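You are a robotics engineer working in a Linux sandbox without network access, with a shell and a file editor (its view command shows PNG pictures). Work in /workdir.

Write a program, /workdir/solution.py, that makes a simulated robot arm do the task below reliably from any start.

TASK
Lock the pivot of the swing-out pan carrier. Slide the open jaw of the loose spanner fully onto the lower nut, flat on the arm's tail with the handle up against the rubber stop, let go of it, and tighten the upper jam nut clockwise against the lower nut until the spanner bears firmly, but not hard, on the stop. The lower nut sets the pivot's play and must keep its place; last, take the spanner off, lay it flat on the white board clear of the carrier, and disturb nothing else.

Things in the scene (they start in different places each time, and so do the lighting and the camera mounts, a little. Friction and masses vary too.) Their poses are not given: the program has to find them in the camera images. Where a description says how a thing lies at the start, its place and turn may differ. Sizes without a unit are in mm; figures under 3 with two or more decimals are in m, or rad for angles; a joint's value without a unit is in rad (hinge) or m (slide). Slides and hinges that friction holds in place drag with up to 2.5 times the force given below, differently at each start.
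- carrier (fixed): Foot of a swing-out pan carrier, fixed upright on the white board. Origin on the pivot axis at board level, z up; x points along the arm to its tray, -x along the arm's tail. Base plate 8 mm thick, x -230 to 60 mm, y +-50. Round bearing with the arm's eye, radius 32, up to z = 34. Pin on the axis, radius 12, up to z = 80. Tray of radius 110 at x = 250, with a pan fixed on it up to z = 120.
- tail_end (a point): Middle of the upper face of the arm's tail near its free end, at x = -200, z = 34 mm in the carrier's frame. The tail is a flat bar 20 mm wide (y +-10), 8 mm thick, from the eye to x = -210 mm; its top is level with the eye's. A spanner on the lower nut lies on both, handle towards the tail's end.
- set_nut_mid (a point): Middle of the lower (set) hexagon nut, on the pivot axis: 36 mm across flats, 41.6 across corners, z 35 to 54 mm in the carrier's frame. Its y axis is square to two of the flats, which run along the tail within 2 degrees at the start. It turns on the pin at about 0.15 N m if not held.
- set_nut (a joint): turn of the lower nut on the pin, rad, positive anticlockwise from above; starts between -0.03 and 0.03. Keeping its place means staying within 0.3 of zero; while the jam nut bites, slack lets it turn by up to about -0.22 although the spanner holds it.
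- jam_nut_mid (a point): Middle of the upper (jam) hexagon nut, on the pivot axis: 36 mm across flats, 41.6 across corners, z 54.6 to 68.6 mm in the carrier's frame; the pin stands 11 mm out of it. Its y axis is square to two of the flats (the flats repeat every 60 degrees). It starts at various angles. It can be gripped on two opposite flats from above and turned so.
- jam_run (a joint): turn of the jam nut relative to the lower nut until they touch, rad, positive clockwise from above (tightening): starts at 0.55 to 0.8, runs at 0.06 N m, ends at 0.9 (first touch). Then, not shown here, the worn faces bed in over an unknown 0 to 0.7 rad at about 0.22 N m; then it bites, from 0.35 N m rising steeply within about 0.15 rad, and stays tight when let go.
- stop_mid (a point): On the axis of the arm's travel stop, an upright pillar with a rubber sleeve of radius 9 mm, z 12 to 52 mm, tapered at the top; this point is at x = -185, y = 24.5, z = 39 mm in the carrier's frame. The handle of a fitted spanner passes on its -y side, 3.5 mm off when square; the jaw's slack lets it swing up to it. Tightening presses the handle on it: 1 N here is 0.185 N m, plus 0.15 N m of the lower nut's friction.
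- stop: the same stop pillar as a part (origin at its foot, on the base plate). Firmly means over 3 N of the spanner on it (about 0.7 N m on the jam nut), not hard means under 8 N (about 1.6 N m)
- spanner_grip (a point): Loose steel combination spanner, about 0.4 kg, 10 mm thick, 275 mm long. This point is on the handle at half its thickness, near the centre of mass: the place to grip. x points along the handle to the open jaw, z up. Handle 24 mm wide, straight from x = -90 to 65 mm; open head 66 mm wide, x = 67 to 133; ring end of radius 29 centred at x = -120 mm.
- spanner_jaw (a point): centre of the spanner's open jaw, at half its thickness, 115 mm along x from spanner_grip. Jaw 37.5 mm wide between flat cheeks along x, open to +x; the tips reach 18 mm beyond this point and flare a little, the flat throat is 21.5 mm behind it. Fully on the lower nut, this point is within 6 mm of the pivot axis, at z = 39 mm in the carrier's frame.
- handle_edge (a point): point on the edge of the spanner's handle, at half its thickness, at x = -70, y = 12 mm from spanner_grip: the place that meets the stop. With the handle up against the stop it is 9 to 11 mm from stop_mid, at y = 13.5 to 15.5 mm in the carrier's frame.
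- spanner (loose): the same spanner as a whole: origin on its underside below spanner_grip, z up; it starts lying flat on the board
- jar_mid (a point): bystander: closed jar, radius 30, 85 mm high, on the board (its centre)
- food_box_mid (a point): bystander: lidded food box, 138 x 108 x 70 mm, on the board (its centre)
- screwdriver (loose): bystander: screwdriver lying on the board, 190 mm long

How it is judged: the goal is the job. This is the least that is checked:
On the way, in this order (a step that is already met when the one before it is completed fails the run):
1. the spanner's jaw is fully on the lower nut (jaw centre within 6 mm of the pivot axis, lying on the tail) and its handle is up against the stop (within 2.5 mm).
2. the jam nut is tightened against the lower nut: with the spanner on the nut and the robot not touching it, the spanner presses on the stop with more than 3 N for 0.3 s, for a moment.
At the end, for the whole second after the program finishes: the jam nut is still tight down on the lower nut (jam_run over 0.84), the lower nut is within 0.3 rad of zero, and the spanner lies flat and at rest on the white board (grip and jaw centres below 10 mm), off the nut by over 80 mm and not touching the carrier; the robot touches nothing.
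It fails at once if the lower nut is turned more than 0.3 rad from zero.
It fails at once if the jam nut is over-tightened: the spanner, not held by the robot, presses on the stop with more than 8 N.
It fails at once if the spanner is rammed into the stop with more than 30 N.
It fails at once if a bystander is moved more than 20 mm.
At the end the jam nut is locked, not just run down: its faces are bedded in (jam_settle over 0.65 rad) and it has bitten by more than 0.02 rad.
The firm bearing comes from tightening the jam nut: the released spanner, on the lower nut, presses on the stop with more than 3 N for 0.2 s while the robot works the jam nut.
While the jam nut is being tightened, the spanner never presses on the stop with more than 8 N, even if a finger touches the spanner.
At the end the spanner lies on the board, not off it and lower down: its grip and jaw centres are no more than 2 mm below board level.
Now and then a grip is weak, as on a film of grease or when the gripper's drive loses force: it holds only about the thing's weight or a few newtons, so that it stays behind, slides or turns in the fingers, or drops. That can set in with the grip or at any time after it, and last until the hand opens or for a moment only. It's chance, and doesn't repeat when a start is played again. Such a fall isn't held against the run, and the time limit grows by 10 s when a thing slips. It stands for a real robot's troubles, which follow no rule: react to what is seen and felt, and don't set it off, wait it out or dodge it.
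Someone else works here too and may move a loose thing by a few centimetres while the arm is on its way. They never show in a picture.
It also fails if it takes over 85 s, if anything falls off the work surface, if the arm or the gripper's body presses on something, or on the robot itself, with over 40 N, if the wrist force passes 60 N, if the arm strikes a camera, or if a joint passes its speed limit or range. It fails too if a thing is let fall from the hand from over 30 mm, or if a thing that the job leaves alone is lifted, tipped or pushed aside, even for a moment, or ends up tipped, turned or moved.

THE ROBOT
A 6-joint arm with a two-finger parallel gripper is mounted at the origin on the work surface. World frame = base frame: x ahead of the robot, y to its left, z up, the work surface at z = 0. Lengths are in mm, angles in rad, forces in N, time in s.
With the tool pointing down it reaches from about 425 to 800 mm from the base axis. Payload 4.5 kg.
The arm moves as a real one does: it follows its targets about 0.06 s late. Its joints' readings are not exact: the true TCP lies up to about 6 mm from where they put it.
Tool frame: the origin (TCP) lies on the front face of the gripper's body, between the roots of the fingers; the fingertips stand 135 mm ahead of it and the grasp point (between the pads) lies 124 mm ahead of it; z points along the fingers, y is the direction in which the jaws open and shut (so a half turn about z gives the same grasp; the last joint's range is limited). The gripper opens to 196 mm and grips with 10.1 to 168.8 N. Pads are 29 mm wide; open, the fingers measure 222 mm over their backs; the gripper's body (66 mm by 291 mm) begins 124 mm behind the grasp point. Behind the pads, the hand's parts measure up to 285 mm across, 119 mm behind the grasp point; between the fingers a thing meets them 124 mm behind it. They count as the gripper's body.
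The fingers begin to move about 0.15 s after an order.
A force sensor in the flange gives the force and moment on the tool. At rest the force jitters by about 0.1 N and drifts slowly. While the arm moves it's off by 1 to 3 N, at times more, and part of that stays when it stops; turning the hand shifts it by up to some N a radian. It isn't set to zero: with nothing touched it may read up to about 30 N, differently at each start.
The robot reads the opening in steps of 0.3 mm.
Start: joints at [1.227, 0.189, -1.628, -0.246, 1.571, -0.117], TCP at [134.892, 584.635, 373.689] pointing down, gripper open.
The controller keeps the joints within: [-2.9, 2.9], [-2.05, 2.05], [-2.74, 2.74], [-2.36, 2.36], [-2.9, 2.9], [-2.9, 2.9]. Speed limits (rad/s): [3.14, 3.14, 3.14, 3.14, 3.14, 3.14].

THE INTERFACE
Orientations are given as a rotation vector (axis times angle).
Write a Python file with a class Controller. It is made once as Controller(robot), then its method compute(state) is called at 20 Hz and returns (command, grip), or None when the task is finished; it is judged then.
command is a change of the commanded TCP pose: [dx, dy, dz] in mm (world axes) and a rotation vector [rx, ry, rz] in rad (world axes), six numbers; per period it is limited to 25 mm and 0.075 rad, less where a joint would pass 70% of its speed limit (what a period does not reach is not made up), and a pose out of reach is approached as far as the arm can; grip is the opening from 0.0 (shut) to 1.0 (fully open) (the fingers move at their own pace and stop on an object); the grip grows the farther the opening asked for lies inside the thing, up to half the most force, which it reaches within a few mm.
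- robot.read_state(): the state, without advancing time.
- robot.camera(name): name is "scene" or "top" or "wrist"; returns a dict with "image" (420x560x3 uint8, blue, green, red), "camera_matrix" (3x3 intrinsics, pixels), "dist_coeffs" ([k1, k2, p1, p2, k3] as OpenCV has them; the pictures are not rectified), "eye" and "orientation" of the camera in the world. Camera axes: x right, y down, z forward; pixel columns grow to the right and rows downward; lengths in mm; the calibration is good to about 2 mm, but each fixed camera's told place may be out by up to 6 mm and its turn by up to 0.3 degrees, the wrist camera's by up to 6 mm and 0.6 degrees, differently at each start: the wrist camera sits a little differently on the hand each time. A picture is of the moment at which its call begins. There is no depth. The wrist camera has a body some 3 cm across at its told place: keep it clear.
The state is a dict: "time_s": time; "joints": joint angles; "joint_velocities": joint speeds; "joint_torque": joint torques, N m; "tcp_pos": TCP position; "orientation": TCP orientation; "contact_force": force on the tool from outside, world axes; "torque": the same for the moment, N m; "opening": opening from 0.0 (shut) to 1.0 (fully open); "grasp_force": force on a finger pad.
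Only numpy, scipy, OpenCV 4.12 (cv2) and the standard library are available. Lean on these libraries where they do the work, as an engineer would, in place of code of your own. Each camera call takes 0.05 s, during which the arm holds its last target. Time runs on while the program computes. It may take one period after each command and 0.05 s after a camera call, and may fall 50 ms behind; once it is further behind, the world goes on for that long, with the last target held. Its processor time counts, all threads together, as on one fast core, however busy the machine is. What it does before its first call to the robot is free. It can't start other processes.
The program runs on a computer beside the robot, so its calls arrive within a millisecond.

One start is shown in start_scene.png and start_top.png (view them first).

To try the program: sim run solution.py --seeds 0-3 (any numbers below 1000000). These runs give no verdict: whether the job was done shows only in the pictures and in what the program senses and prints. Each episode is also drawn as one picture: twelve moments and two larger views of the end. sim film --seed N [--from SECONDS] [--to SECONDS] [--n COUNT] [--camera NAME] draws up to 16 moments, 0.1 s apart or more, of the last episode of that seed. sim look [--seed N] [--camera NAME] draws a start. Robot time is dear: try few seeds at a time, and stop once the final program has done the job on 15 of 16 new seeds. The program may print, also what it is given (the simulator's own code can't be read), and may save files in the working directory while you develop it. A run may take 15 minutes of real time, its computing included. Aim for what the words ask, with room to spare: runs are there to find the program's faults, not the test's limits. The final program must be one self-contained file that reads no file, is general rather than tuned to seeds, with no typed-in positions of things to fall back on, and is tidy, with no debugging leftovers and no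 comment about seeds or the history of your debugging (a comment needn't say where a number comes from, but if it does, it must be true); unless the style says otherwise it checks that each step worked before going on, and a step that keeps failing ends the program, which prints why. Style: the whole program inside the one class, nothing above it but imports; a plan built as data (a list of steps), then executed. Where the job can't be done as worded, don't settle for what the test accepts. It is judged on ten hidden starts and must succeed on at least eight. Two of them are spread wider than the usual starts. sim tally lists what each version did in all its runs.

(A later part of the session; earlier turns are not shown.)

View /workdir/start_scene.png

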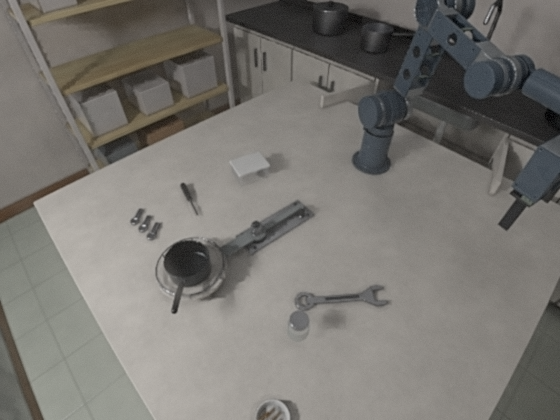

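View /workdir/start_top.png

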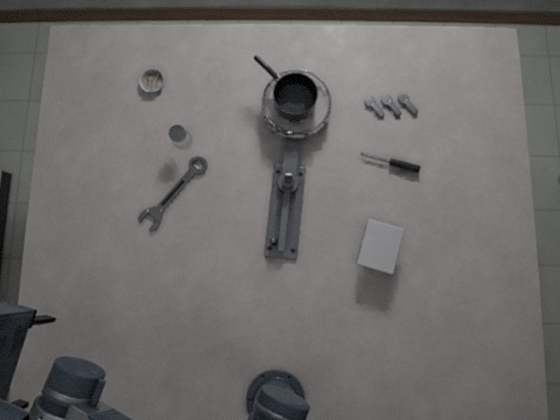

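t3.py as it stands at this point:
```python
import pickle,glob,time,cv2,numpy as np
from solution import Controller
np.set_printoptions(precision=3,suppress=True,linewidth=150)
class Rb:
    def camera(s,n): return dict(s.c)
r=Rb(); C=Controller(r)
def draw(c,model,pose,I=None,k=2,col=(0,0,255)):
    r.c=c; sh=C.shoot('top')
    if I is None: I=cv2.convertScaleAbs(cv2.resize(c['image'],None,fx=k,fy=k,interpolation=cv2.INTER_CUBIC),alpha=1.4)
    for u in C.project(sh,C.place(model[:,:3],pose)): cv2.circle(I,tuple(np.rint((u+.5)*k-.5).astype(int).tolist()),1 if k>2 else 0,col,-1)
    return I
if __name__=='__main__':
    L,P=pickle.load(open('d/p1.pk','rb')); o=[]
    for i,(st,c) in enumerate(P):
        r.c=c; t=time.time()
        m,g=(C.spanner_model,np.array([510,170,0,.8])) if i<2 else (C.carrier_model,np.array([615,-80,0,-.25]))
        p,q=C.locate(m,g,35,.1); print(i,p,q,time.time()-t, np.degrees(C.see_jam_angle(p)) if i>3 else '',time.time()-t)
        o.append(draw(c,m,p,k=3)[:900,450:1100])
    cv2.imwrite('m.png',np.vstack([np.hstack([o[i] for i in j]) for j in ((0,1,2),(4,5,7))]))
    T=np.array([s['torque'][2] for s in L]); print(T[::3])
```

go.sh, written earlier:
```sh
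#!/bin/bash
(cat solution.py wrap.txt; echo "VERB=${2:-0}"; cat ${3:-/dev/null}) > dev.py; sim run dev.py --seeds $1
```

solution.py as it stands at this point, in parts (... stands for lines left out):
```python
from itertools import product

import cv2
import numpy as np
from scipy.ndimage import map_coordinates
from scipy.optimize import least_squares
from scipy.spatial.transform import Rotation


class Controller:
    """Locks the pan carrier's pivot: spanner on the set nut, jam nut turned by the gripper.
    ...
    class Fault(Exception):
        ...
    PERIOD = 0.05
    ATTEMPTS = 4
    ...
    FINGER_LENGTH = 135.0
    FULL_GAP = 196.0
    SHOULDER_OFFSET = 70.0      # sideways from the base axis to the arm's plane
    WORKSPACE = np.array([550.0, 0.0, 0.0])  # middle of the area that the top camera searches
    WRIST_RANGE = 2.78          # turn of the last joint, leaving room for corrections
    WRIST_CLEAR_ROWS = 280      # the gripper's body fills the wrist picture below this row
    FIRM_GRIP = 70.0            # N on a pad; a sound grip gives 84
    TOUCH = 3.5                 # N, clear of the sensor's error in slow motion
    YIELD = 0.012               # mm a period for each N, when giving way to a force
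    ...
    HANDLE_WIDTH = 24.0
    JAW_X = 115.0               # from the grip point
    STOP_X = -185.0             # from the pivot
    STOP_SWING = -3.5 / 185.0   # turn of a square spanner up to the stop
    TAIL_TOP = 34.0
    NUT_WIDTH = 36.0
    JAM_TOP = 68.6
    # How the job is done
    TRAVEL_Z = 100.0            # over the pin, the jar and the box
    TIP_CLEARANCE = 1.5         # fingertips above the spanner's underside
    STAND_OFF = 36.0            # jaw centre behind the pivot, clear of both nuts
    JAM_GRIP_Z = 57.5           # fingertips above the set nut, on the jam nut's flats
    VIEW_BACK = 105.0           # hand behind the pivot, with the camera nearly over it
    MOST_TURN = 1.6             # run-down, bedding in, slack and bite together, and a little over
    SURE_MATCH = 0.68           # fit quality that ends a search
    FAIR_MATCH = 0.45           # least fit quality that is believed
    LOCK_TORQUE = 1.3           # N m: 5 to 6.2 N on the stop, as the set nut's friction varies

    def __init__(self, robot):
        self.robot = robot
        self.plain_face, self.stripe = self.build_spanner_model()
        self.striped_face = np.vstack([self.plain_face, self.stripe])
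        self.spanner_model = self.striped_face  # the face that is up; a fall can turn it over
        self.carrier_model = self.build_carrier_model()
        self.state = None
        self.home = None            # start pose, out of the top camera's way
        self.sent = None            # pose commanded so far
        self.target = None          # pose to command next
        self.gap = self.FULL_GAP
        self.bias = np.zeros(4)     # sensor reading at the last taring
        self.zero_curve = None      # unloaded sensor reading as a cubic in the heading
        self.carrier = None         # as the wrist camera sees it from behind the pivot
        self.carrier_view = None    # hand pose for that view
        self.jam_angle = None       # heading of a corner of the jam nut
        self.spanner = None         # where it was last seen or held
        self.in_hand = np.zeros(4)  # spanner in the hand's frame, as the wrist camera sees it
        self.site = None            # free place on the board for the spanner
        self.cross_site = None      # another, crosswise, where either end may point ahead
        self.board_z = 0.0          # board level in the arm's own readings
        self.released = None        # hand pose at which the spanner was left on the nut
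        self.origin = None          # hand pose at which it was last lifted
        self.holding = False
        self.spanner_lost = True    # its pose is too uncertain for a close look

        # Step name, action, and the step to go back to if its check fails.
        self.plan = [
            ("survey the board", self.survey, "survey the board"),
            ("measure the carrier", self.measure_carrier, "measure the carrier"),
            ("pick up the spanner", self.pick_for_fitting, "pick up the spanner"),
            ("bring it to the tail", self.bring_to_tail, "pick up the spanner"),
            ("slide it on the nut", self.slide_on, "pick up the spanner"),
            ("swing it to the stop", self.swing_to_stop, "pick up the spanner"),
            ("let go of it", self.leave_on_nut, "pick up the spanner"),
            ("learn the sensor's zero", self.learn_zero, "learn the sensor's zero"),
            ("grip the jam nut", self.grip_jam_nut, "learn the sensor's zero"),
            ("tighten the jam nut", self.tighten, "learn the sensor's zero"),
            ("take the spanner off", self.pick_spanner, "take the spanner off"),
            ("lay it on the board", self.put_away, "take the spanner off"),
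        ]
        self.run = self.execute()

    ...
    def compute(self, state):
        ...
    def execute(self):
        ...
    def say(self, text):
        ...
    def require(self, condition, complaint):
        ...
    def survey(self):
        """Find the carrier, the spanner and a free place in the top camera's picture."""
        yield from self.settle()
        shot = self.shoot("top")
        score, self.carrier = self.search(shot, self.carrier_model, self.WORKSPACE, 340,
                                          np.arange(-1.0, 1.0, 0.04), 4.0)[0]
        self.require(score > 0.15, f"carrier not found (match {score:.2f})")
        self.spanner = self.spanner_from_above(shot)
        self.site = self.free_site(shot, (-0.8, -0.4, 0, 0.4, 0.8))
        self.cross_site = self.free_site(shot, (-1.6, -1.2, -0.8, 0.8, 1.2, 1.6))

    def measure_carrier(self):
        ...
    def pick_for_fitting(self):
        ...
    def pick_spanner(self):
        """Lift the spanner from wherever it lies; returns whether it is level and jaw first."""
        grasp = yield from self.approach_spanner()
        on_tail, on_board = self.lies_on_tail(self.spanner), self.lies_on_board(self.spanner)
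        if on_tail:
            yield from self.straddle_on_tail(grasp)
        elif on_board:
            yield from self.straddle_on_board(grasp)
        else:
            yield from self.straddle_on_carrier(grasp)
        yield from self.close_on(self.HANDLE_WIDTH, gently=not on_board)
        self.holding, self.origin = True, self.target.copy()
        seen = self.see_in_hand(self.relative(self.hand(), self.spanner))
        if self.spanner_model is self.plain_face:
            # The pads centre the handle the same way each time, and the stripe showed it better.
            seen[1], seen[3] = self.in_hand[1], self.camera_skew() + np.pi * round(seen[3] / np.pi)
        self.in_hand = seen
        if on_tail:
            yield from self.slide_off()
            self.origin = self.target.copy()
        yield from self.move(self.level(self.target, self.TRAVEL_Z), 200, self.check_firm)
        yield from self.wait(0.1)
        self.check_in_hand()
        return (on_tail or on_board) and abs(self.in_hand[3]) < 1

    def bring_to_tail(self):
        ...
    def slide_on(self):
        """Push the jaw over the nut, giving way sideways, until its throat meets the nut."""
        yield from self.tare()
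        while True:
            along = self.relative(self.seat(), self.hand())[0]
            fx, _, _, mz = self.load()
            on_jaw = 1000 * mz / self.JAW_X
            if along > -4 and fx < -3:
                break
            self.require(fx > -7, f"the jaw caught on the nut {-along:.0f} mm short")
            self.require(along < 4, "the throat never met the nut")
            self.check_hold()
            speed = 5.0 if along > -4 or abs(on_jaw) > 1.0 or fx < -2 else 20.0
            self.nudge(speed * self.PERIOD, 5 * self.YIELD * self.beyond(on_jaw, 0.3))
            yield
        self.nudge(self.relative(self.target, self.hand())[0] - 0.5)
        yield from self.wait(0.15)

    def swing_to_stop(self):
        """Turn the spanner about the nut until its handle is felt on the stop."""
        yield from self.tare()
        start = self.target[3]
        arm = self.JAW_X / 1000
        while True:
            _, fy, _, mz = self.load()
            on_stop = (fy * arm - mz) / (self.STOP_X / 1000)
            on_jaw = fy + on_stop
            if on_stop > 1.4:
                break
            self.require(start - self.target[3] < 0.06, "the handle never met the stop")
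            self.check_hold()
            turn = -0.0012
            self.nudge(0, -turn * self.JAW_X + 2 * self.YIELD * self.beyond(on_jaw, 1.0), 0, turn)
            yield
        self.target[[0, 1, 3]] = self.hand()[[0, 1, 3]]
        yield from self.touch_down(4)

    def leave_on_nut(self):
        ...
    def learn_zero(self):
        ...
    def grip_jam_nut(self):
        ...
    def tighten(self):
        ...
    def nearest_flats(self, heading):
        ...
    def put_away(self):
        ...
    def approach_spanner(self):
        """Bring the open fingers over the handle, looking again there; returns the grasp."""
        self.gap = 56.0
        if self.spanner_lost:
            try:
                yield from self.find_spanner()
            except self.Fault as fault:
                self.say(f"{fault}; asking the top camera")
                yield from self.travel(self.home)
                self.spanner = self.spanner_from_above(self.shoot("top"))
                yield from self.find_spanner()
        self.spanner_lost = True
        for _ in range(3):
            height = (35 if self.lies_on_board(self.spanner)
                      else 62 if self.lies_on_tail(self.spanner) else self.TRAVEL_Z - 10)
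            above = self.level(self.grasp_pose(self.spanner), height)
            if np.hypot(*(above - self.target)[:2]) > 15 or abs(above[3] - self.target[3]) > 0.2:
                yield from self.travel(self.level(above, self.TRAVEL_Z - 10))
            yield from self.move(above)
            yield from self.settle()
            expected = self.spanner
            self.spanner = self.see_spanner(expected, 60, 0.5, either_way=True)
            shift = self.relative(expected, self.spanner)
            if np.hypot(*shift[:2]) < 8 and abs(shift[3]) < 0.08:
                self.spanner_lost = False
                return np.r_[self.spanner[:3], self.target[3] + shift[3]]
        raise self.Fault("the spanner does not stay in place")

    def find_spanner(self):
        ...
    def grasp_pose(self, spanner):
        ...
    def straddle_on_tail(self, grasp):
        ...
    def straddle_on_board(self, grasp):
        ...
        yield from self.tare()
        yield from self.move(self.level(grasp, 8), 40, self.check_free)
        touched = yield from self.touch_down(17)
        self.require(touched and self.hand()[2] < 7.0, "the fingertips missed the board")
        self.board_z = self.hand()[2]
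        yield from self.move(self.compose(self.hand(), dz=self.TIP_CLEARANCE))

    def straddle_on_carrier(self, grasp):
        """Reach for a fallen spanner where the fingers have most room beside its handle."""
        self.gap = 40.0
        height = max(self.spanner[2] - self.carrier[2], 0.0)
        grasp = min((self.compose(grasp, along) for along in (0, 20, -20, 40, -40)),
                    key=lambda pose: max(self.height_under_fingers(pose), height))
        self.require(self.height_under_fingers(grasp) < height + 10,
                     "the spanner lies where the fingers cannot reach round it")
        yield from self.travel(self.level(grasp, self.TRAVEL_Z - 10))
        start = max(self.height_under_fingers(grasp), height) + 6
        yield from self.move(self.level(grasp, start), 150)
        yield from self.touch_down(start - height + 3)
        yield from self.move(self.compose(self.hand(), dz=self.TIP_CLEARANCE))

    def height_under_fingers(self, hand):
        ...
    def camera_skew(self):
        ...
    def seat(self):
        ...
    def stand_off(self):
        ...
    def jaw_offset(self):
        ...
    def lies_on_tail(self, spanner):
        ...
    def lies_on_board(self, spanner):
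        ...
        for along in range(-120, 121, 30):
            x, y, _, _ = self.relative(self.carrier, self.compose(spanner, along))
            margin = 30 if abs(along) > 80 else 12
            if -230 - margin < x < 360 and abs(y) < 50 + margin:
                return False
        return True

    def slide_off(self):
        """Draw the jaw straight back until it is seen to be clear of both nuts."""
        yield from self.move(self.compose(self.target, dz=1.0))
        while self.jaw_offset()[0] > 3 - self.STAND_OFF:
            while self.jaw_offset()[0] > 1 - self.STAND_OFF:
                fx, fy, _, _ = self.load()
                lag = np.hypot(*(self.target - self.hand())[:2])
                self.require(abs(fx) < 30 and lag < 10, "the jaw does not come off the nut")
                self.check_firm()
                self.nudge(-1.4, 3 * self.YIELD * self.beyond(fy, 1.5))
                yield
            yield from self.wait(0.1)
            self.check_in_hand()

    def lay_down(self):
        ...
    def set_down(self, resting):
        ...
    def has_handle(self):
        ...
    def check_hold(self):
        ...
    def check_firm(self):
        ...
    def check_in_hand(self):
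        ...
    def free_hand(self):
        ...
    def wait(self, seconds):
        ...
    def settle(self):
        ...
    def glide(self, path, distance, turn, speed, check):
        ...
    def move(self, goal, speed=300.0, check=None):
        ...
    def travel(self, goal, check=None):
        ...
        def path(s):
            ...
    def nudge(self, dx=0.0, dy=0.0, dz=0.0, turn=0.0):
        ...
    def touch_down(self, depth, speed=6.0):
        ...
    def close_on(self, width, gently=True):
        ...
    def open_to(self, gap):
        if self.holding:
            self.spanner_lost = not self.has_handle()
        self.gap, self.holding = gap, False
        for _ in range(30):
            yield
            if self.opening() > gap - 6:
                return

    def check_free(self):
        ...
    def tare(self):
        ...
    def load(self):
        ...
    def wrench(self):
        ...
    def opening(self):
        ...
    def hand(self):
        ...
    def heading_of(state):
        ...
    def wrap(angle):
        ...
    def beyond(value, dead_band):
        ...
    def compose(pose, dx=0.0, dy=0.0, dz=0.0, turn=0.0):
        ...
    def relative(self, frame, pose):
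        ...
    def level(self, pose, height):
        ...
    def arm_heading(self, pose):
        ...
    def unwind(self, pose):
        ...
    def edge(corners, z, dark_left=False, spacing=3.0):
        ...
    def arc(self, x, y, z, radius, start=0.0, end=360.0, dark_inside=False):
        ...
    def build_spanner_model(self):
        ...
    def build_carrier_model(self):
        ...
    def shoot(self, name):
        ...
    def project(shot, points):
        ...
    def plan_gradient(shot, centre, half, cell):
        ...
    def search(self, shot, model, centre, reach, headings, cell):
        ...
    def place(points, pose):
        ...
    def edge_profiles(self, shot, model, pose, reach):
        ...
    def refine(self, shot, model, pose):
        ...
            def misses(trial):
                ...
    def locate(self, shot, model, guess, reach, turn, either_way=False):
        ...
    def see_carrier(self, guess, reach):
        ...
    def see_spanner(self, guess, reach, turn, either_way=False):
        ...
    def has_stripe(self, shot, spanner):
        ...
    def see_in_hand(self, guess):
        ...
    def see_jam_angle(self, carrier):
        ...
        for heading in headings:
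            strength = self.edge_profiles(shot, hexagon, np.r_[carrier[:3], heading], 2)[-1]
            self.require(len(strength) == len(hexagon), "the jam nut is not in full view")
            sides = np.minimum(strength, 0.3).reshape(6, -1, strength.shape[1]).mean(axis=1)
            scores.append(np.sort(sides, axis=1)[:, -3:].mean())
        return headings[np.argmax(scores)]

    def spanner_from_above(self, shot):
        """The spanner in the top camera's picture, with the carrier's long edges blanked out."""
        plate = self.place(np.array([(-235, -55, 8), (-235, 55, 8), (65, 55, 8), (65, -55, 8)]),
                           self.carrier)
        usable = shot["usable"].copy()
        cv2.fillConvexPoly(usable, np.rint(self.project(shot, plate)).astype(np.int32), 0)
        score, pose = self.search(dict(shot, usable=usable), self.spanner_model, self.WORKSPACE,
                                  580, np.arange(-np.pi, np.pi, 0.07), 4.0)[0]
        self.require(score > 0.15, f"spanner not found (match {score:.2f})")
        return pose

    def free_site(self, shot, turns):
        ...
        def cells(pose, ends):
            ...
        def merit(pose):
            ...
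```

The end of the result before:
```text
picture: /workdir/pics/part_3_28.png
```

```bash
cd /workdir; python3 - <<'E'
s=open('/workdir/solution.py').read()
def rep(a,b):
    global s
    assert s.count(a)==1,a
    s=s.replace(a,b)
a=s.index('    def spanner_from_above')
s=s[:a]+'''    def blank_out(self, shot, pose, back, front, half_width):
        """The same picture without a rectangle that lies on the board."""
        corners = [(x, y * half_width, 8) for x, y in ((back, -1), (back, 1), (front, 1), (front, -1))]
        pixels = np.rint(self.project(shot, self.place(np.array(corners), pose))).astype(np.int32)
        return dict(shot, usable=cv2.fillConvexPoly(shot["usable"].copy(), pixels, 0))

    def spanner_from_above(self, shot):
        """The spanner in the top camera's picture, ignoring the carrier's long edges."""
        shot = self.blank_out(shot, self.carrier, -235, 65, 55)
        score, pose = self.search(shot, self.spanner_model, self.WORKSPACE, 580,
                                  np.arange(-np.pi, np.pi, 0.07), 4.0)[0]
        self.require(score > 0.15, f"spanner not found (match {score:.2f})")
        return pose

    # ------------------------------------------------------------------ free room on the board

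    def map_room(self, shot):
        """Distance from each cell of the board to the nearest thing other than the spanner."""
        shot = self.blank_out(shot, self.spanner, -165, 150, 48)
        busy = False
        for height in (0, 70):      # outlines on the board, and the lids of the box and the jar
            centre = self.WORKSPACE + [0, 0, height]
            busy |= np.abs(self.plan_gradient(shot, centre, self.MAP_HALF, self.MAP_CELL)) > 0.02
        busy = busy.astype(np.uint8)
        ends = self.map_cells(self.carrier, [(-200, 0), (250, 0)])
        cv2.line(busy, *ends.tolist(), 1, int(110 / self.MAP_CELL))
        return cv2.distanceTransform(1 - busy, cv2.DIST_L2, 5) * self.MAP_CELL

    def map_cells(self, pose, spots):
        points = self.place(np.c_[spots, np.zeros(len(spots))], pose) - self.WORKSPACE
        cells = np.rint(points[:, :2] / self.MAP_CELL).astype(int) + self.MAP_HALF
        return np.clip(cells, 0, 2 * self.MAP_HALF)

    def room_at(self, pose, spots):
        """The least room at some spots given in the pose's frame."""
        columns, rows = self.map_cells(pose, spots).T
        return self.room[rows, columns].min()

    def finger_room(self, hand):
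        return self.room_at(hand, list(product((-15, 0, 15), (-36, -20, 20, 36))))

    def free_site(self, near, turns):
        """A pose with bare board all round the spanner, a short way from the `near` poses."""
        spine = [(x, 0) for x in np.linspace(-120, 110, 8)]

        def merit(pose):
            way = sum(np.hypot(*(pose - other)[:2]) for other in near)
            return (min(self.room_at(pose, spine), 85) - 0.05 * way
                    - 8 * abs(pose[3] - self.carrier[3]))

        sites = [np.array([r * np.cos(bearing), r * np.sin(bearing), 0, bearing + turn])
                 for r in range(460, 661, 40) for bearing in np.arange(-0.95, 0.96, 0.05)
                 for turn in turns]
        return max(sites, key=merit)
'''
rep('''        corners = [(x, y * half_width, 8) for x, y in ((back, -1), (back, 1), (front, 1), (front, -1))]
''','''        corners = [(back, -half_width, 8), (back, half_width, 8),
                   (front, half_width, 8), (front, -half_width, 8)]
''')
rep('''        self.site = self.free_site(shot, (-0.8, -0.4, 0, 0.4, 0.8))
        self.cross_site = self.free_site(shot, (-1.6, -1.2, -0.8, 0.8, 1.2, 1.6))
''','''        self.room = self.map_room(shot)
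        tail = self.compose(self.carrier, -self.JAW_X - self.STAND_OFF)
        self.site = self.free_site([tail], (-0.8, -0.4, 0, 0.4, 0.8))
        self.cross_site = self.free_site([self.spanner, tail], (-1.6, -1.2, -0.8, -0.5,
                                                                0.5, 0.8, 1.2, 1.6))
''')
rep('''        self.site = None  ''','''        self.room = None            # map of the distance to the nearest obstacle
        self.site = None  ''')
rep('''        self.holding = False
        self.spanner_lost''','''        self.holding = False
        self.fallen = False         # it left the fingers, and may lie up against something
        self.spanner_lost''')
rep('''    SURE_MATCH =''','''    MAP_CELL = 4.0              # of the map of free room
    MAP_HALF = 190              # its cells either side of the workspace's middle
    SURE_MATCH =''')
rep("self.spanner_lost = not self.has_handle()","self.spanner_lost = self.fallen = not self.has_handle()")
rep('''        on_tail, on_board = self.lies_on_tail(self.spanner), self.lies_on_board(self.spanner)
''','''        on_tail, in_the_open = self.lies_on_tail(self.spanner), self.lies_in_the_open(self.spanner)
''')
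rep('''        elif on_board:
''','''        elif in_the_open:
''')
rep("gently=not on_board","gently=not in_the_open")
rep("(on_tail or on_board)","(on_tail or in_the_open)")
rep("height = (35 if self.lies_on_board(self.spanner)","height = (35 if self.lies_in_the_open(self.spanner)")
s=s.replace("straddle_on_carrier","straddle_in_tight_spot")
rep('''                    key=lambda pose: max(self.height_under_fingers(pose), height))
''','''                    key=lambda pose: (max(self.height_under_fingers(pose), height),
                                      -min(self.finger_room(pose), 20)))
''')
rep('''    def slide_off(self):''','''    def lies_in_the_open(self, spanner):
        """Whether it is flat on the board with room for the open fingers."""
        return self.lies_on_board(spanner) and (not self.fallen or self.finger_room(spanner) > 20)

    def slide_off(self):''')
open('/workdir/solution.py','w').write(s)
E
awk 'length>100{print FILENAME": "FNR": "length}' solution.py
cat > t9.py <<'E'
from t3 import *
o=[];seen=[]
class S: pass
for f in sorted(glob.glob('d/run*'))[::-1]:
    L,P,M=pickle.load(open(f,'rb')); c=P[0][2]
    if any(np.allclose(c['eye'],e) for e in seen): continue
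    seen.append(c['eye']); r.c=c; C.settle=lambda: iter(())
    list(C.survey())
    m=np.clip(C.room*2.5,0,255).astype('u1'); m=cv2.cvtColor(m,cv2.COLOR_GRAY2BGR)
    for p,col in ((C.spanner,(0,0,255)),(C.site,(255,0,0)),(C.cross_site,(0,170,0))):
        for x,y in C.map_cells(p,C.plain_face[:,:2]): m[y,x]=col
    sp=[(x,0) for x in np.linspace(-120,110,8)]
    print(f[-9:],C.room_at(C.site,sp).round(),C.room_at(C.cross_site,sp).round(),round(C.cross_site[3]-C.arm_heading(C.cross_site),2), [C.finger_room(C.compose(np.array([478,401,0,.06]),a)).round() for a in (0,20,-20,40,-40)] if not o else '')
    o.append(m[30:350,100:280].transpose(1,0,2)[::-1,::-1])
while len(o)%6: o.append(o[0]*0)
cv2.imwrite('m.png',np.vstack([np.hstack(o[i:i+6]) for i in range(0,len(o),6)]))
E
python3 t9.py
```

View /workdir/m.png

```text
542678.pk 90.0 82.0 -0.35 [np.float32(0.0), np.float32(0.0), np.float32(0.0), np.float32(0.0), np.float32(0.0)]
481513.pk 85.0 91.0 0.65 
434146.pk 90.0 92.0 -0.36 
376767.pk 85.0 96.0 -0.35 
740845.pk 89.0 100.0 0.64 
740725.pk 90.0 98.0 -0.36 
638333.pk 94.0 94.0 0.61 
530456.pk 96.0 122.0 0.64 
452849.pk 88.0 86.0 -0.36 
452124.pk 87.0 89.0 -0.66 
226234.pk 90.0 87.0 0.64 
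223651.pk 90.0 85.0 0.65 
153876.pk 87.0 86.0 -0.38 
153697.pk 96.0 108.0 -0.38 
153337.pk 99.0 86.0 -0.35 
592664.pk 88.0 105.0 0.65 
479995.pk 101.0 80.0 0.65 
413097.pk 94.0 110.0 0.64 
327042.pk 85.0 98.0 0.63 
068006.pk 93.0 95.0 -0.35 
067392.pk 93.0 84.0 0.62 
064175.pk 84.0 92.0 -0.36 
061776.pk 86.0 82.0 -0.38 
016337.pk 88.0 94.0 -0.37 
016229.pk 103.0 85.0 -0.39 
015811.pk 92.0 86.0 -0.65 
015610.pk 85.0 90.0 0.65 
822487.pk 87.0 87.0 0.94 
822294.pk 96.0 93.0 -0.66 
821613.pk 86.0 82.0 -0.37 
821314.pk 95.0 100.0 0.62 
667262.pk 86.0 100.0 -0.37
```

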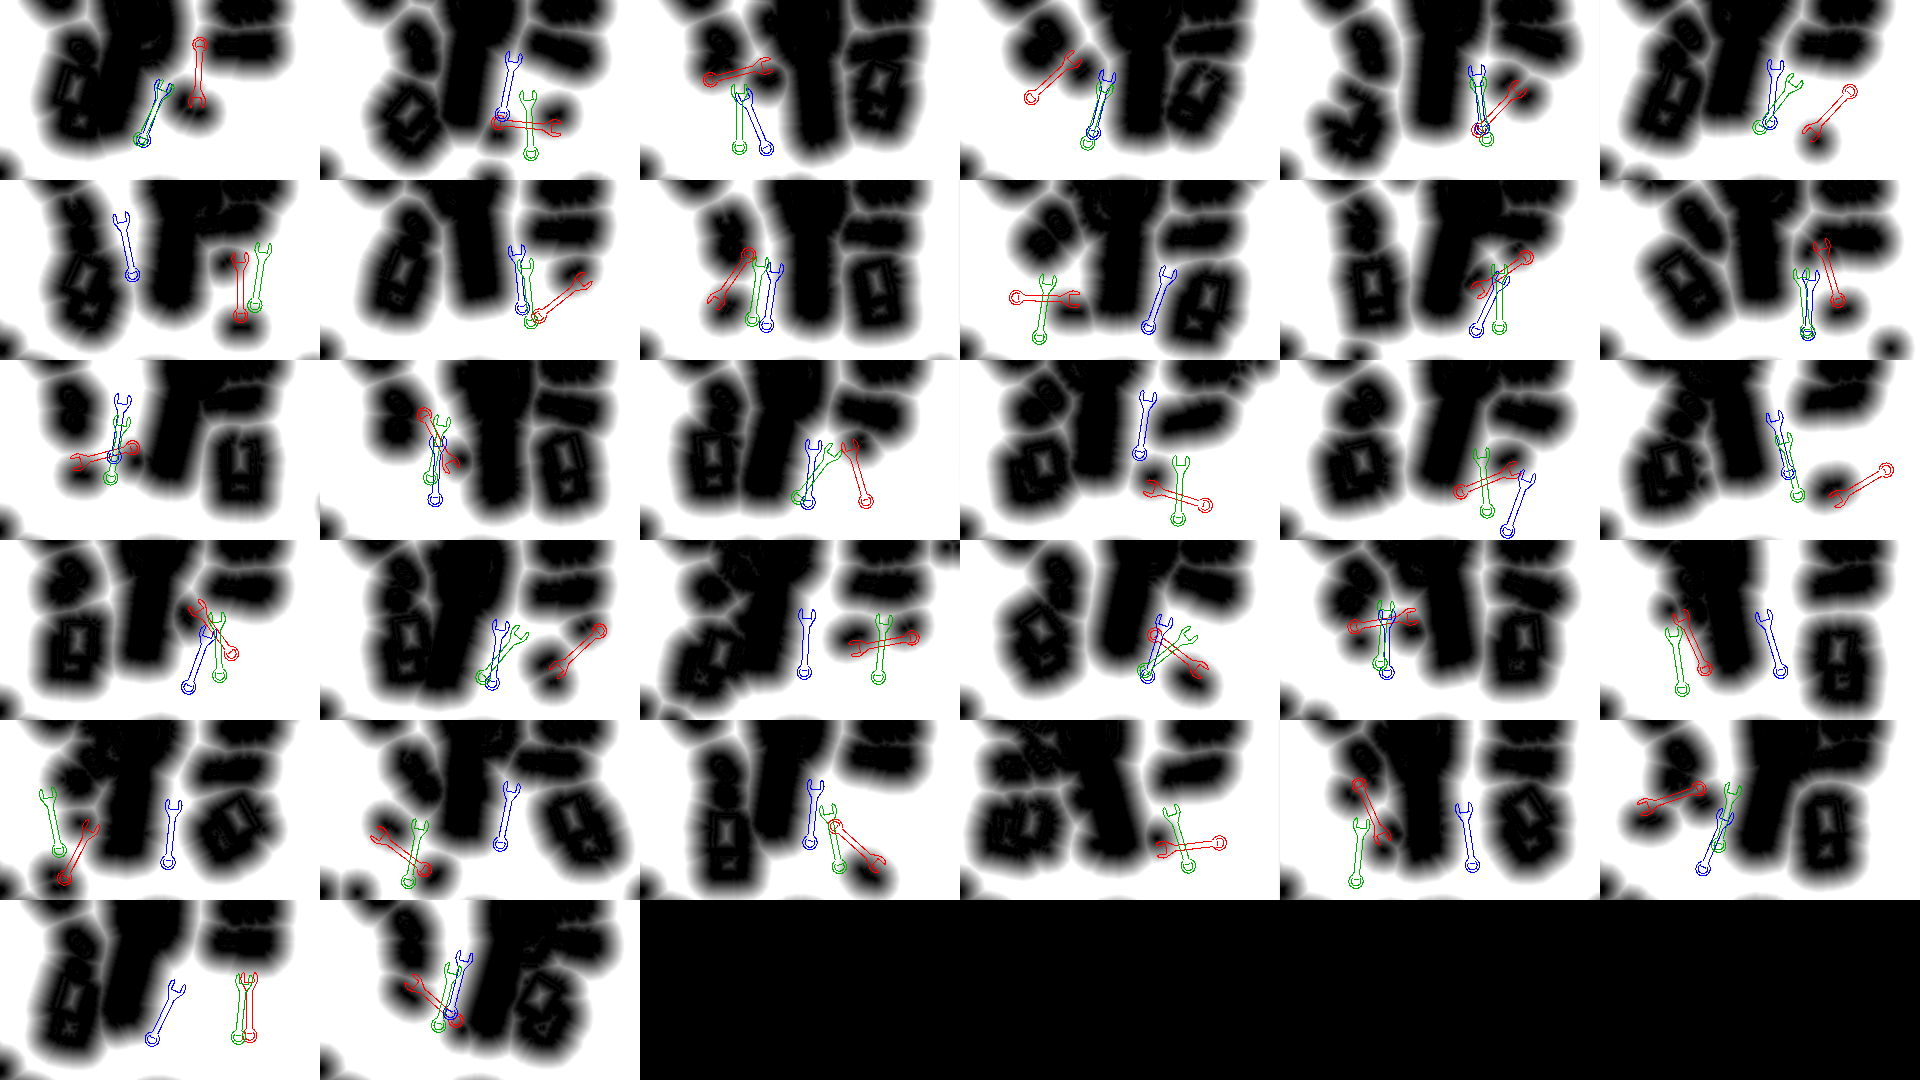

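```bash
cd /workdir; python3 - <<'E'
s=open('/workdir/solution.py').read()
def rep(a,b):
    global s
    assert s.count(a)==1,a
    s=s.replace(a,b)
rep('''        busy = busy.astype(np.uint8)
''','''        busy = binary_fill_holes(busy).astype(np.uint8)
''')
rep('''        return cv2.distanceTransform(1 - busy, cv2.DIST_L2, 5) * self.MAP_CELL
''','''        outside, inside = (cv2.distanceTransform(side, cv2.DIST_L2, 5) for side in (1 - busy, busy))
        return (outside - inside) * self.MAP_CELL
''')
rep('''"""Distance from each cell of the board to the nearest thing other than the spanner."""''','''"""Map of the distance to the nearest thing but the spanner; negative inside things."""''')
rep("from scipy.ndimage import map_coordinates","from scipy.ndimage import binary_fill_holes, map_coordinates")
rep("(0, 20, -20, 40, -40)","(0, 20, -20, 40, -40, -60)")
rep('''        yield from self.move(self.level(grasp, start), 150)
''','''        yield from self.tare()
        yield from self.move(self.level(grasp, start), 35, self.check_free)
''')
rep('''(-1.6, -1.2, -0.8, -0.5,
                                                                0.5, 0.8, 1.2, 1.6))''','''(-1.5, -1.0, -0.6, 0.6, 1.0, 1.5))''')
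open('/workdir/solution.py','w').write(s)
E
awk 'length>100{print FILENAME": "FNR": "length}' solution.py; sed -i 's/(0,20,-20,40,-40)/(0,20,-20,40,-40,-60)/' t9.py; python3 t9.py | awk 'NR==1{print} {print $2,$3,$4}' | tr '\n' ';'; echo; ./go.sh 28 1 i_h.txt
```

```text
542678.pk 90.0 83.0 1.11 [np.float32(-23.0), np.float32(-35.0), np.float32(-28.0), np.float32(-46.0), np.float32(-33.0), np.float32(-34.0)];90.0 83.0 1.11;85.0 91.0 0.75;90.0 90.0 -0.45;85.0 87.0 -0.45;89.0 88.0 0.74;90.0 89.0 -0.46;94.0 88.0 0.71;96.0 97.0 0.73;88.0 93.0 -0.46;87.0 85.0 -0.46;90.0 102.0 0.74;90.0 91.0 0.75;87.0 85.0 -0.47;96.0 85.0 -0.48;99.0 87.0 0.74;88.0 101.0 0.75;101.0 93.0 -0.45;94.0 87.0 0.75;85.0 97.0 0.73;93.0 102.0 -0.45;93.0 86.0 0.73;84.0 94.0 -0.46;86.0 80.0 -0.48;88.0 94.0 -0.47;103.0 86.0 -0.89;92.0 86.0 -0.85;85.0 97.0 0.75;87.0 109.0 1.14;96.0 90.0 -0.87;86.0 82.0 -0.46;95.0 102.0 0.72;86.0 93.0 -0.47;
seed 28: ran (65.6 s, 2.3 s of it while the program computed)
  peaks (forces smoothed over 0.04 s; joint_speed as a share of its limit): {'wrist_N': 13.09, 'joint_speed': 0.51}
  printed:
      0.1 s  survey the board: done
           ca 555 [647.82 158.73  -3.2   -0.26] 0.82 rel [ 110.743    0.432 -103.994    0.016]
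           ca 555 [647.64 158.91  -3.57  -0.26] 0.84 rel [105.039  -0.037 -63.619   0.   ]
           hex 20.1
      3.7 s  measure the carrier: done
           sp 410 [ 615.71 -154.89   -4.4     3.03] 0.88 rel [  35.73     1.553 -164.477    3.087]
    d/run_1799222755389.pk
           sp 410 [ 614.71 -155.15   -2.87    3.03] 0.83 rel [ -1.229  -0.369 -38.542   3.14 ]
           sp 410 [ 614.44 -153.63   -3.03   -3.25] 0.81 rel [-0.188  1.515 -3.67   3.141]
           sp 410 [ 614.02 -153.48   93.44    3.03] 0.74 rel [-0.856  1.675 -6.513  3.139]
           sp 410 [ 593.69 -178.66   -3.49    0.7 ] 0.84 rel [  3.946   2.895 -37.9     0.005]
           sp 410 [ 592.23 -177.65   -3.62    0.7 ] 0.89 rel [-0.396  1.553 -4.372  0.   ]
           sp 410 [ 591.64 -178.49   95.31    0.71] 0.69 rel [-1.472  1.448 -4.663  0.001]
     25.4 s  pick up the spanner: done
    INJECT 25.73 [ 595.3 -156.8   99.     0.6]
     26.1 s  bring it to the tail: the spanner left the fingers
           sp 410 [595.17 -31.7   -3.4    0.36] 0.84 rel [  34.638   -7.674 -163.326    0.012]
           sp 296 [593.76 -32.69   2.44   0.35] 0.85 rel [ -1.872  -0.342 -32.429  -0.001]
           sp 296 [592.8  -31.66   0.35   0.35] 0.81 rel [-0.386  1.228 -0.427 -0.001]
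           sp 296 [593.11 -31.87 100.68   0.36] 0.9 rel [-0.328  1.01   0.757  0.003]
     33.8 s  pick up the spanner: done
           sp 296 [501.76 198.    97.84  -0.26] 0.81 rel [-0.356  1.183 -1.531  0.005]
           sp 296 [502.32 197.77  33.15  -0.26] 0.68 rel [ 0.044  1.119 -1.718  0.002]
     37.2 s  bring it to the tail: done
     40.0 s  slide it on the nut: done
     41.8 s  swing it to the stop: done
           sp 296 [537.54 189.53  29.39  -0.27] 0.77 rel [  0.502  -0.304 -30.794   0.013]
     42.6 s  jaw 0.7 mm off the axis, handle 2.1 mm off the stop
     42.6 s  let go of it: done
     45.4 s  learn the sensor's zero: done
           ca 555 [643.35 160.94  -5.24  -0.26] 0.61 rel [ 104.916    4.743 -100.734   -1.397]
           hex 20.1
     48.6 s  grip the jam nut: done
     52.7 s  turned 0.91 rad, held 1.27 N m
     53.2 s  tighten the jam nut: done
           sp 296 [537.66 189.72  28.23  -0.28] 0.74 rel [  0.066   0.306 -33.628  -0.003]
           sp 296 [537.1  189.57  31.14  -0.28] 0.72 rel [-0.346  1.437 -4.009  0.005]
           sp 296 [499.49 199.58  30.98  -0.26] 0.8 rel [-0.097 -0.199 -5.233  0.023]
           sp 296 [499.9  202.22  98.01  -0.28] 0.78 rel [-0.39   2.47  -1.896  0.001]
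     59.5 s  take the spanner off: done
           sp 296 [460.01  23.02  -4.9   -0.35] 0.91 rel [   0.261    1.785 -104.79     0.001]
     64.2 s  lay it on the board: done
seed 28 drawn, picture: /workdir/pics/film_53_28.png
1 run
```

```bash
cd /workdir; md5sum solution.py; sim run solution.py --seeds 2000-2007 > f2.txt; grep -vE ": done|printed|drawn" f2.txt; grep -c "lay it on the board: done" f2.txt
```

```text
74f2aa210c68c8183fac31ee26d78b6c  solution.py
seed 2000: ran (44.25 s, 2.15 s of it while the program computed)
  peaks (forces smoothed over 0.04 s; joint_speed as a share of its limit): {'wrist_N': 20.04, 'joint_speed': 0.54}; upsets: ['spanner was moved 18 mm at 3.8 s']
     21.7 s  jaw 1.2 mm off the axis, handle -0.4 mm off the stop
     31.5 s  turned 0.68 rad, held 1.26 N m
seed 2001: ran (48.34 s, 2.14 s of it while the program computed)
  peaks (forces smoothed over 0.04 s; joint_speed as a share of its limit): {'wrist_N': 13.55, 'joint_speed': 0.47}
     25.3 s  jaw 0.7 mm off the axis, handle -0.4 mm off the stop
     35.5 s  turned 1.02 rad, held 1.26 N m
seed 2002: ran (44.92 s, 2.12 s of it while the program computed)
  peaks (forces smoothed over 0.04 s; joint_speed as a share of its limit): {'wrist_N': 13.02, 'joint_speed': 0.58}
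     21.9 s  jaw 0.7 mm off the axis, handle -0.0 mm off the stop
     31.9 s  turned 1.08 rad, held 1.24 N m
seed 2003: ran (46.06 s, 2.21 s of it while the program computed)
  peaks (forces smoothed over 0.04 s; joint_speed as a share of its limit): {'wrist_N': 13.58, 'joint_speed': 0.47}
     23.4 s  jaw 1.1 mm off the axis, handle -0.4 mm off the stop
     33.0 s  turned 0.66 rad, held 1.25 N m
seed 2004: ran (47.62 s, 2.07 s of it while the program computed)
  peaks (forces smoothed over 0.04 s; joint_speed as a share of its limit): {'wrist_N': 10.39, 'joint_speed': 0.46}; upsets: ['spanner was moved 35 mm at 2.4 s']
     24.6 s  jaw 0.7 mm off the axis, handle -0.3 mm off the stop
     34.8 s  turned 0.93 rad, held 1.24 N m
seed 2005: ran (52.18 s, 2.33 s of it while the program computed)
  peaks (forces smoothed over 0.04 s; joint_speed as a share of its limit): {'wrist_N': 11.82, 'joint_speed': 0.48}; upsets: ['spanner was moved 27 mm at 6.6 s']
     12.9 s  pick up the spanner: the grip went weak
     29.3 s  jaw 0.5 mm off the axis, handle -0.6 mm off the stop
     39.3 s  turned 0.84 rad, held 1.25 N m
seed 2006: ran (45.43 s, 2.12 s of it while the program computed)
  peaks (forces smoothed over 0.04 s; joint_speed as a share of its limit): {'wrist_N': 12.69, 'joint_speed': 0.48}; upsets: ['spanner was moved 24 mm at 2.4 s']
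     22.9 s  jaw 0.8 mm off the axis, handle -0.0 mm off the stop
     32.6 s  turned 0.67 rad, held 1.23 N m
seed 2007: ran (45.77 s, 2.47 s of it while the program computed)
  peaks (forces smoothed over 0.04 s; joint_speed as a share of its limit): {'wrist_N': 13.27, 'joint_speed': 0.47}; upsets: ['spanner was moved 34 mm at 2.5 s']
     23.1 s  jaw 0.6 mm off the axis, handle -0.0 mm off the stop
     33.0 s  turned 0.78 rad, held 1.27 N m
8 run
8
```

```bash
cd /workdir; sim run solution.py --seeds 2008-2015 > f3.txt; grep -vE ": done|printed|drawn" f3.txt; grep -c "lay it on the board: done" f3.txt; python3 - <<'E'
import cv2,re,numpy as np
fs=re.findall(r'picture: (\S+)',open('f2.txt').read()+open('f3.txt').read())
o=[cv2.resize(cv2.imread(f)[675:],None,fx=.55,fy=.55,interpolation=cv2.INTER_AREA) for f in fs]
while len(o)%3:o.append(o[0]*0)
cv2.imwrite('m.png',np.vstack([np.hstack(o[i:i+3]) for i in range(0,len(o),3)]))
E
sim tally | tail -30
```

View /workdir/m.png

```text
seed 2008: ran (45.13 s, 2.42 s of it while the program computed)
  peaks (forces smoothed over 0.04 s; joint_speed as a share of its limit): {'wrist_N': 21.74, 'joint_speed': 0.49}
     22.6 s  jaw 0.4 mm off the axis, handle -0.3 mm off the stop
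     32.3 s  turned 0.72 rad, held 1.26 N m
seed 2009: ran (59.34 s, 2.24 s of it while the program computed)
  peaks (forces smoothed over 0.04 s; joint_speed as a share of its limit): {'wrist_N': 16.71, 'joint_speed': 0.49}; upsets: ['spanner was moved 31 mm at 5.7 s']
     36.8 s  jaw 0.3 mm off the axis, handle -0.7 mm off the stop
     46.6 s  turned 0.81 rad, held 1.28 N m
seed 2010: ran (45.2 s, 2.15 s of it while the program computed)
  peaks (forces smoothed over 0.04 s; joint_speed as a share of its limit): {'wrist_N': 13.6, 'joint_speed': 0.54}
     22.7 s  jaw 0.5 mm off the axis, handle -0.5 mm off the stop
     32.4 s  turned 0.69 rad, held 1.24 N m
seed 2011: ran (52.33 s, 2.48 s of it while the program computed)
  peaks (forces smoothed over 0.04 s; joint_speed as a share of its limit): {'wrist_N': 15.96, 'joint_speed': 0.48}; upsets: ['spanner was moved 30 mm at 5.6 s']
     12.1 s  pick up the spanner: the grip went weak
     28.1 s  jaw 0.7 mm off the axis, handle -0.1 mm off the stop
     39.5 s  turned 1.18 rad, held 1.24 N m
seed 2012: ran (45.48 s, 2.33 s of it while the program computed)
  peaks (forces smoothed over 0.04 s; joint_speed as a share of its limit): {'wrist_N': 15.61, 'joint_speed': 0.51}
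     22.4 s  jaw 0.8 mm off the axis, handle -0.2 mm off the stop
     32.4 s  turned 0.84 rad, held 1.25 N m
seed 2013: ran (47.18 s, 2.33 s of it while the program computed)
  peaks (forces smoothed over 0.04 s; joint_speed as a share of its limit): {'wrist_N': 13.33, 'joint_speed': 0.46}; upsets: ['spanner was moved 24 mm at 6.1 s']
     24.4 s  jaw 0.3 mm off the axis, handle -0.4 mm off the stop
     34.3 s  turned 1.08 rad, held 1.28 N m
seed 2014: ran (46.12 s, 2.47 s of it while the program computed)
  peaks (forces smoothed over 0.04 s; joint_speed as a share of its limit): {'wrist_N': 23.07, 'joint_speed': 0.48}; upsets: ['spanner was moved 28 mm at 2.5 s']
     22.9 s  jaw 0.9 mm off the axis, handle -0.2 mm off the stop
     33.2 s  turned 1.14 rad, held 1.25 N m
seed 2015: ran (45.84 s, 2.19 s of it while the program computed)
  peaks (forces smoothed over 0.04 s; joint_speed as a share of its limit): {'wrist_N': 15.27, 'joint_speed': 0.46}; upsets: ['spanner was moved 31 mm at 2.4 s']
     22.4 s  jaw 0.1 mm off the axis, handle -1.1 mm off the stop
     32.9 s  turned 1.16 rad, held 1.26 N m
8 run
8
versions 1-10: 24 runs
version 11, dev.py: 2 runs, on seeds 19-20; peak wrist force 24 N, highest fall 40 mm, largest shift of a thing to be left alone 0 mm
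version 12, dev.py: 6 runs, on seeds 18-23; peak wrist force 22 N, highest fall 0 mm, largest shift of a thing to be left alone 0 mm
version 13, dev.py: 4 runs, on seeds 17-18,24-25; peak wrist force 22 N, highest fall 24 mm, largest shift of a thing to be left alone 0 mm
version 14, dev.py: 1 runs, on seeds 26; peak wrist force 17 N, highest fall 0 mm, largest shift of a thing to be left alone 0 mm
version 15, dev.py: 1 runs, on seeds 27; peak wrist force 19 N, highest fall 0 mm, largest shift of a thing to be left alone 0 mm
version 16, solution.py: 8 runs, on seeds 1000-1007; peak wrist force 28 N, highest fall 43 mm, largest shift of a thing to be left alone 0 mm
version 17, dev.py: 2 runs, on seeds 1003,1006; peak wrist force 9 N, highest fall 0 mm, largest shift of a thing to be left alone 0 mm
version 18, dev.py: 1 runs, on seeds 1002; peak wrist force 13 N, highest fall 78 mm, largest shift of a thing to be left alone 0 mm
version 19, dev.py: 2 runs, on seeds 1003,1006; peak wrist force 26 N, highest fall 0 mm, largest shift of a thing to be left alone 0 mm
version 20, dev.py: 1 runs, on seeds 28; peak wrist force 64 N, highest fall 58 mm, largest shift of a thing to be left alone 3 mm
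version 21, dev.py: 1 runs, on seeds 28; peak wrist force 13 N, highest fall 80 mm, largest shift of a thing to be left alone 0 mm
version 22, solution.py as it stands: 16 runs, on seeds 2000-2015; peak wrist force 23 N, highest fall 0 mm, largest shift of a thing to be left alone 0 mm
```

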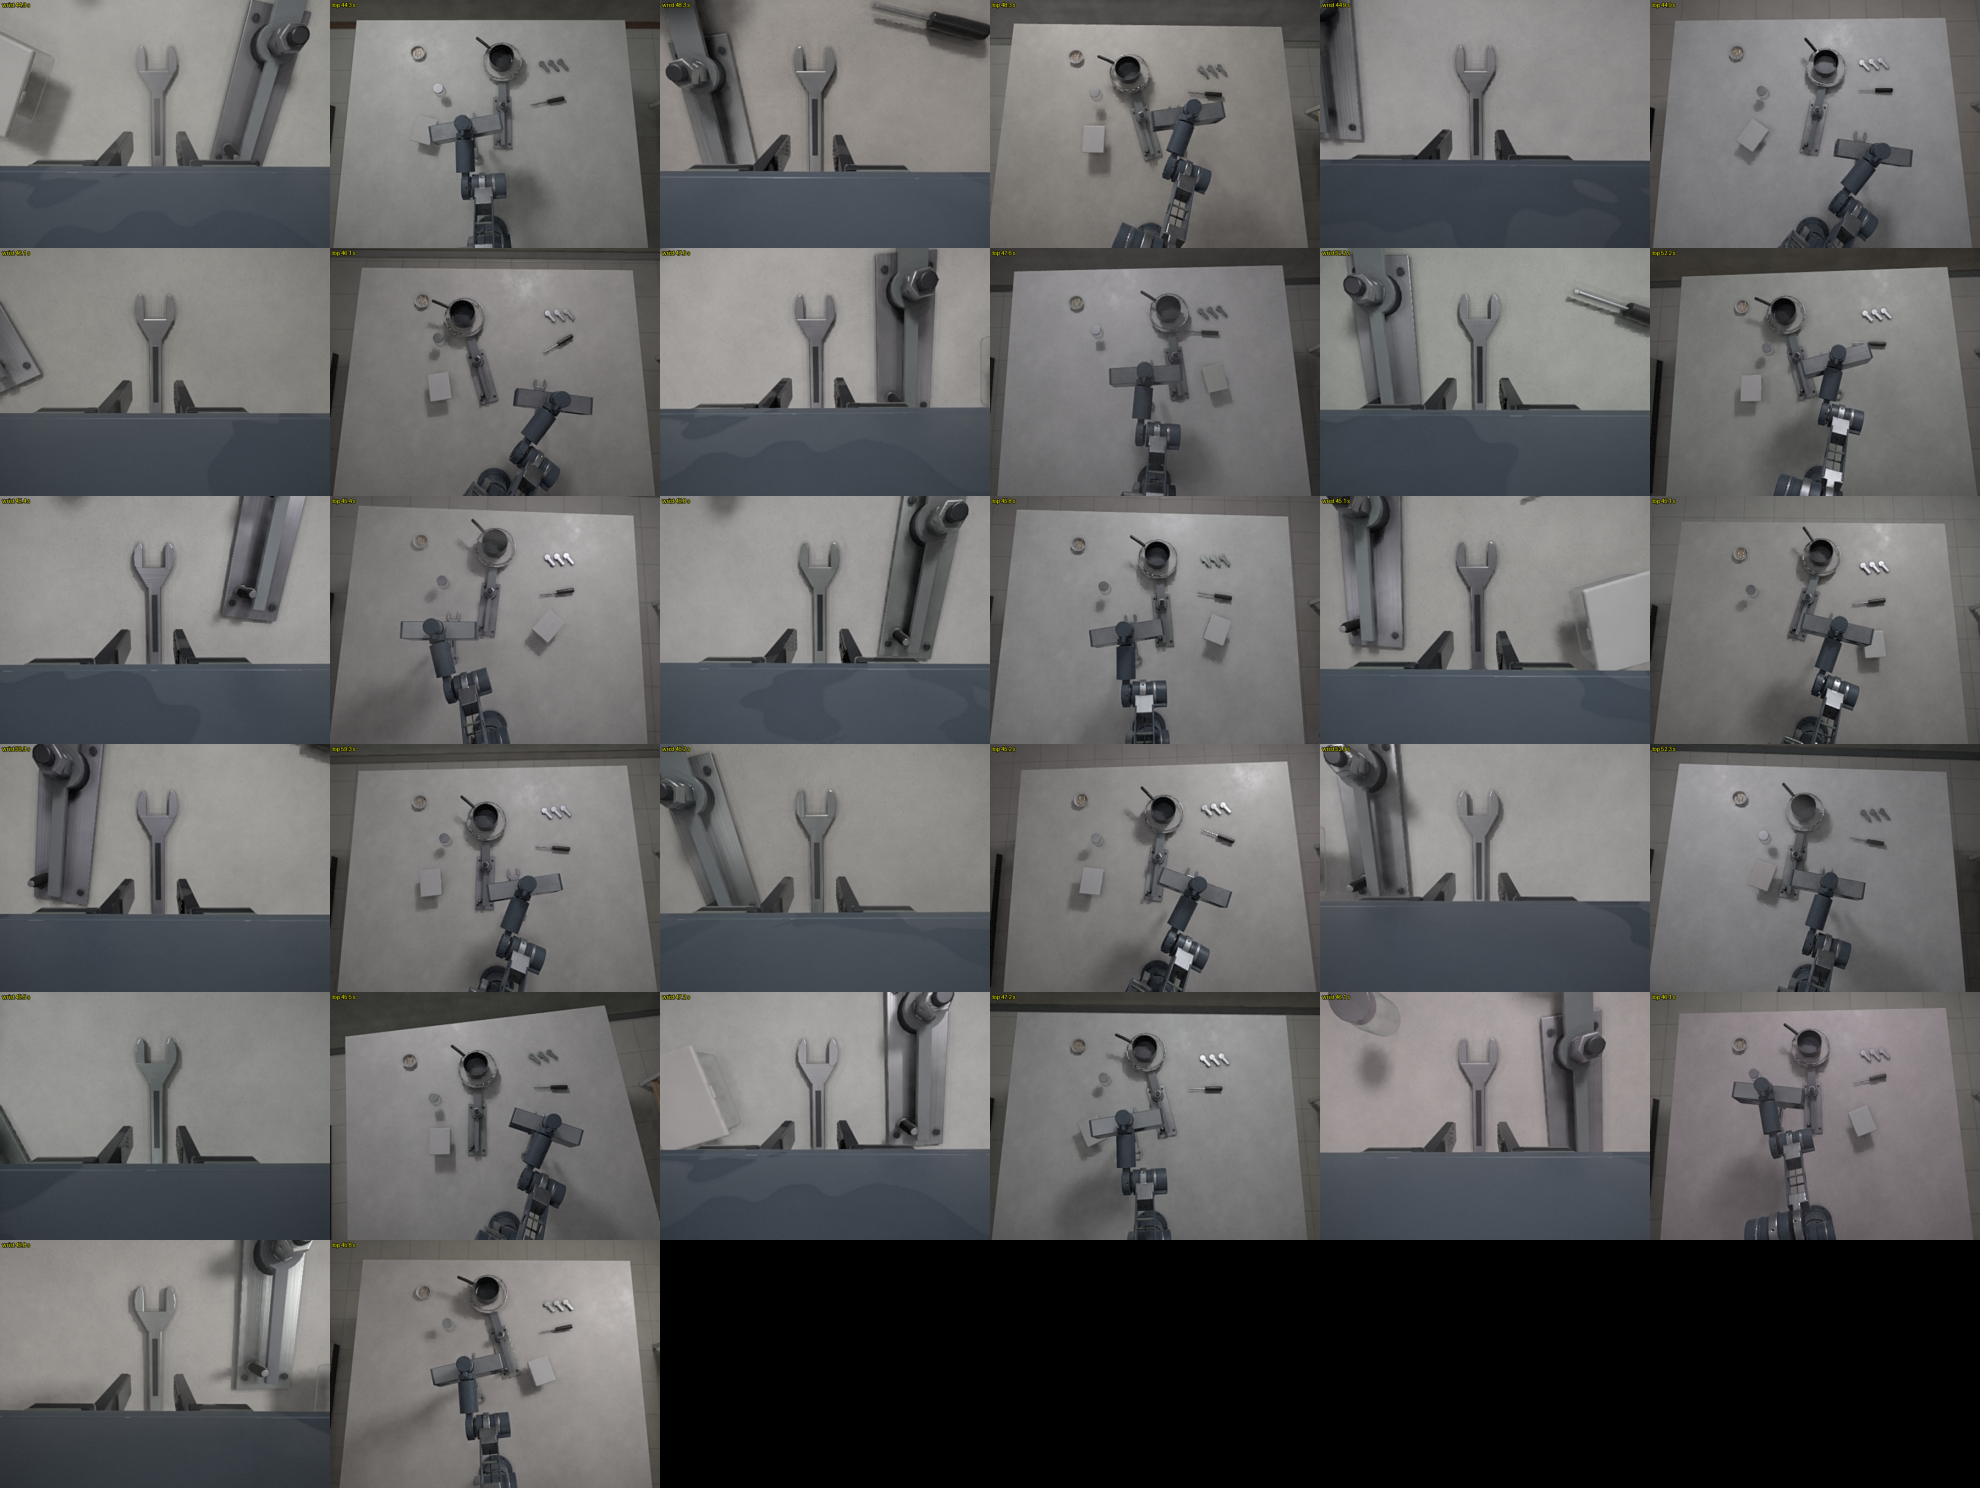

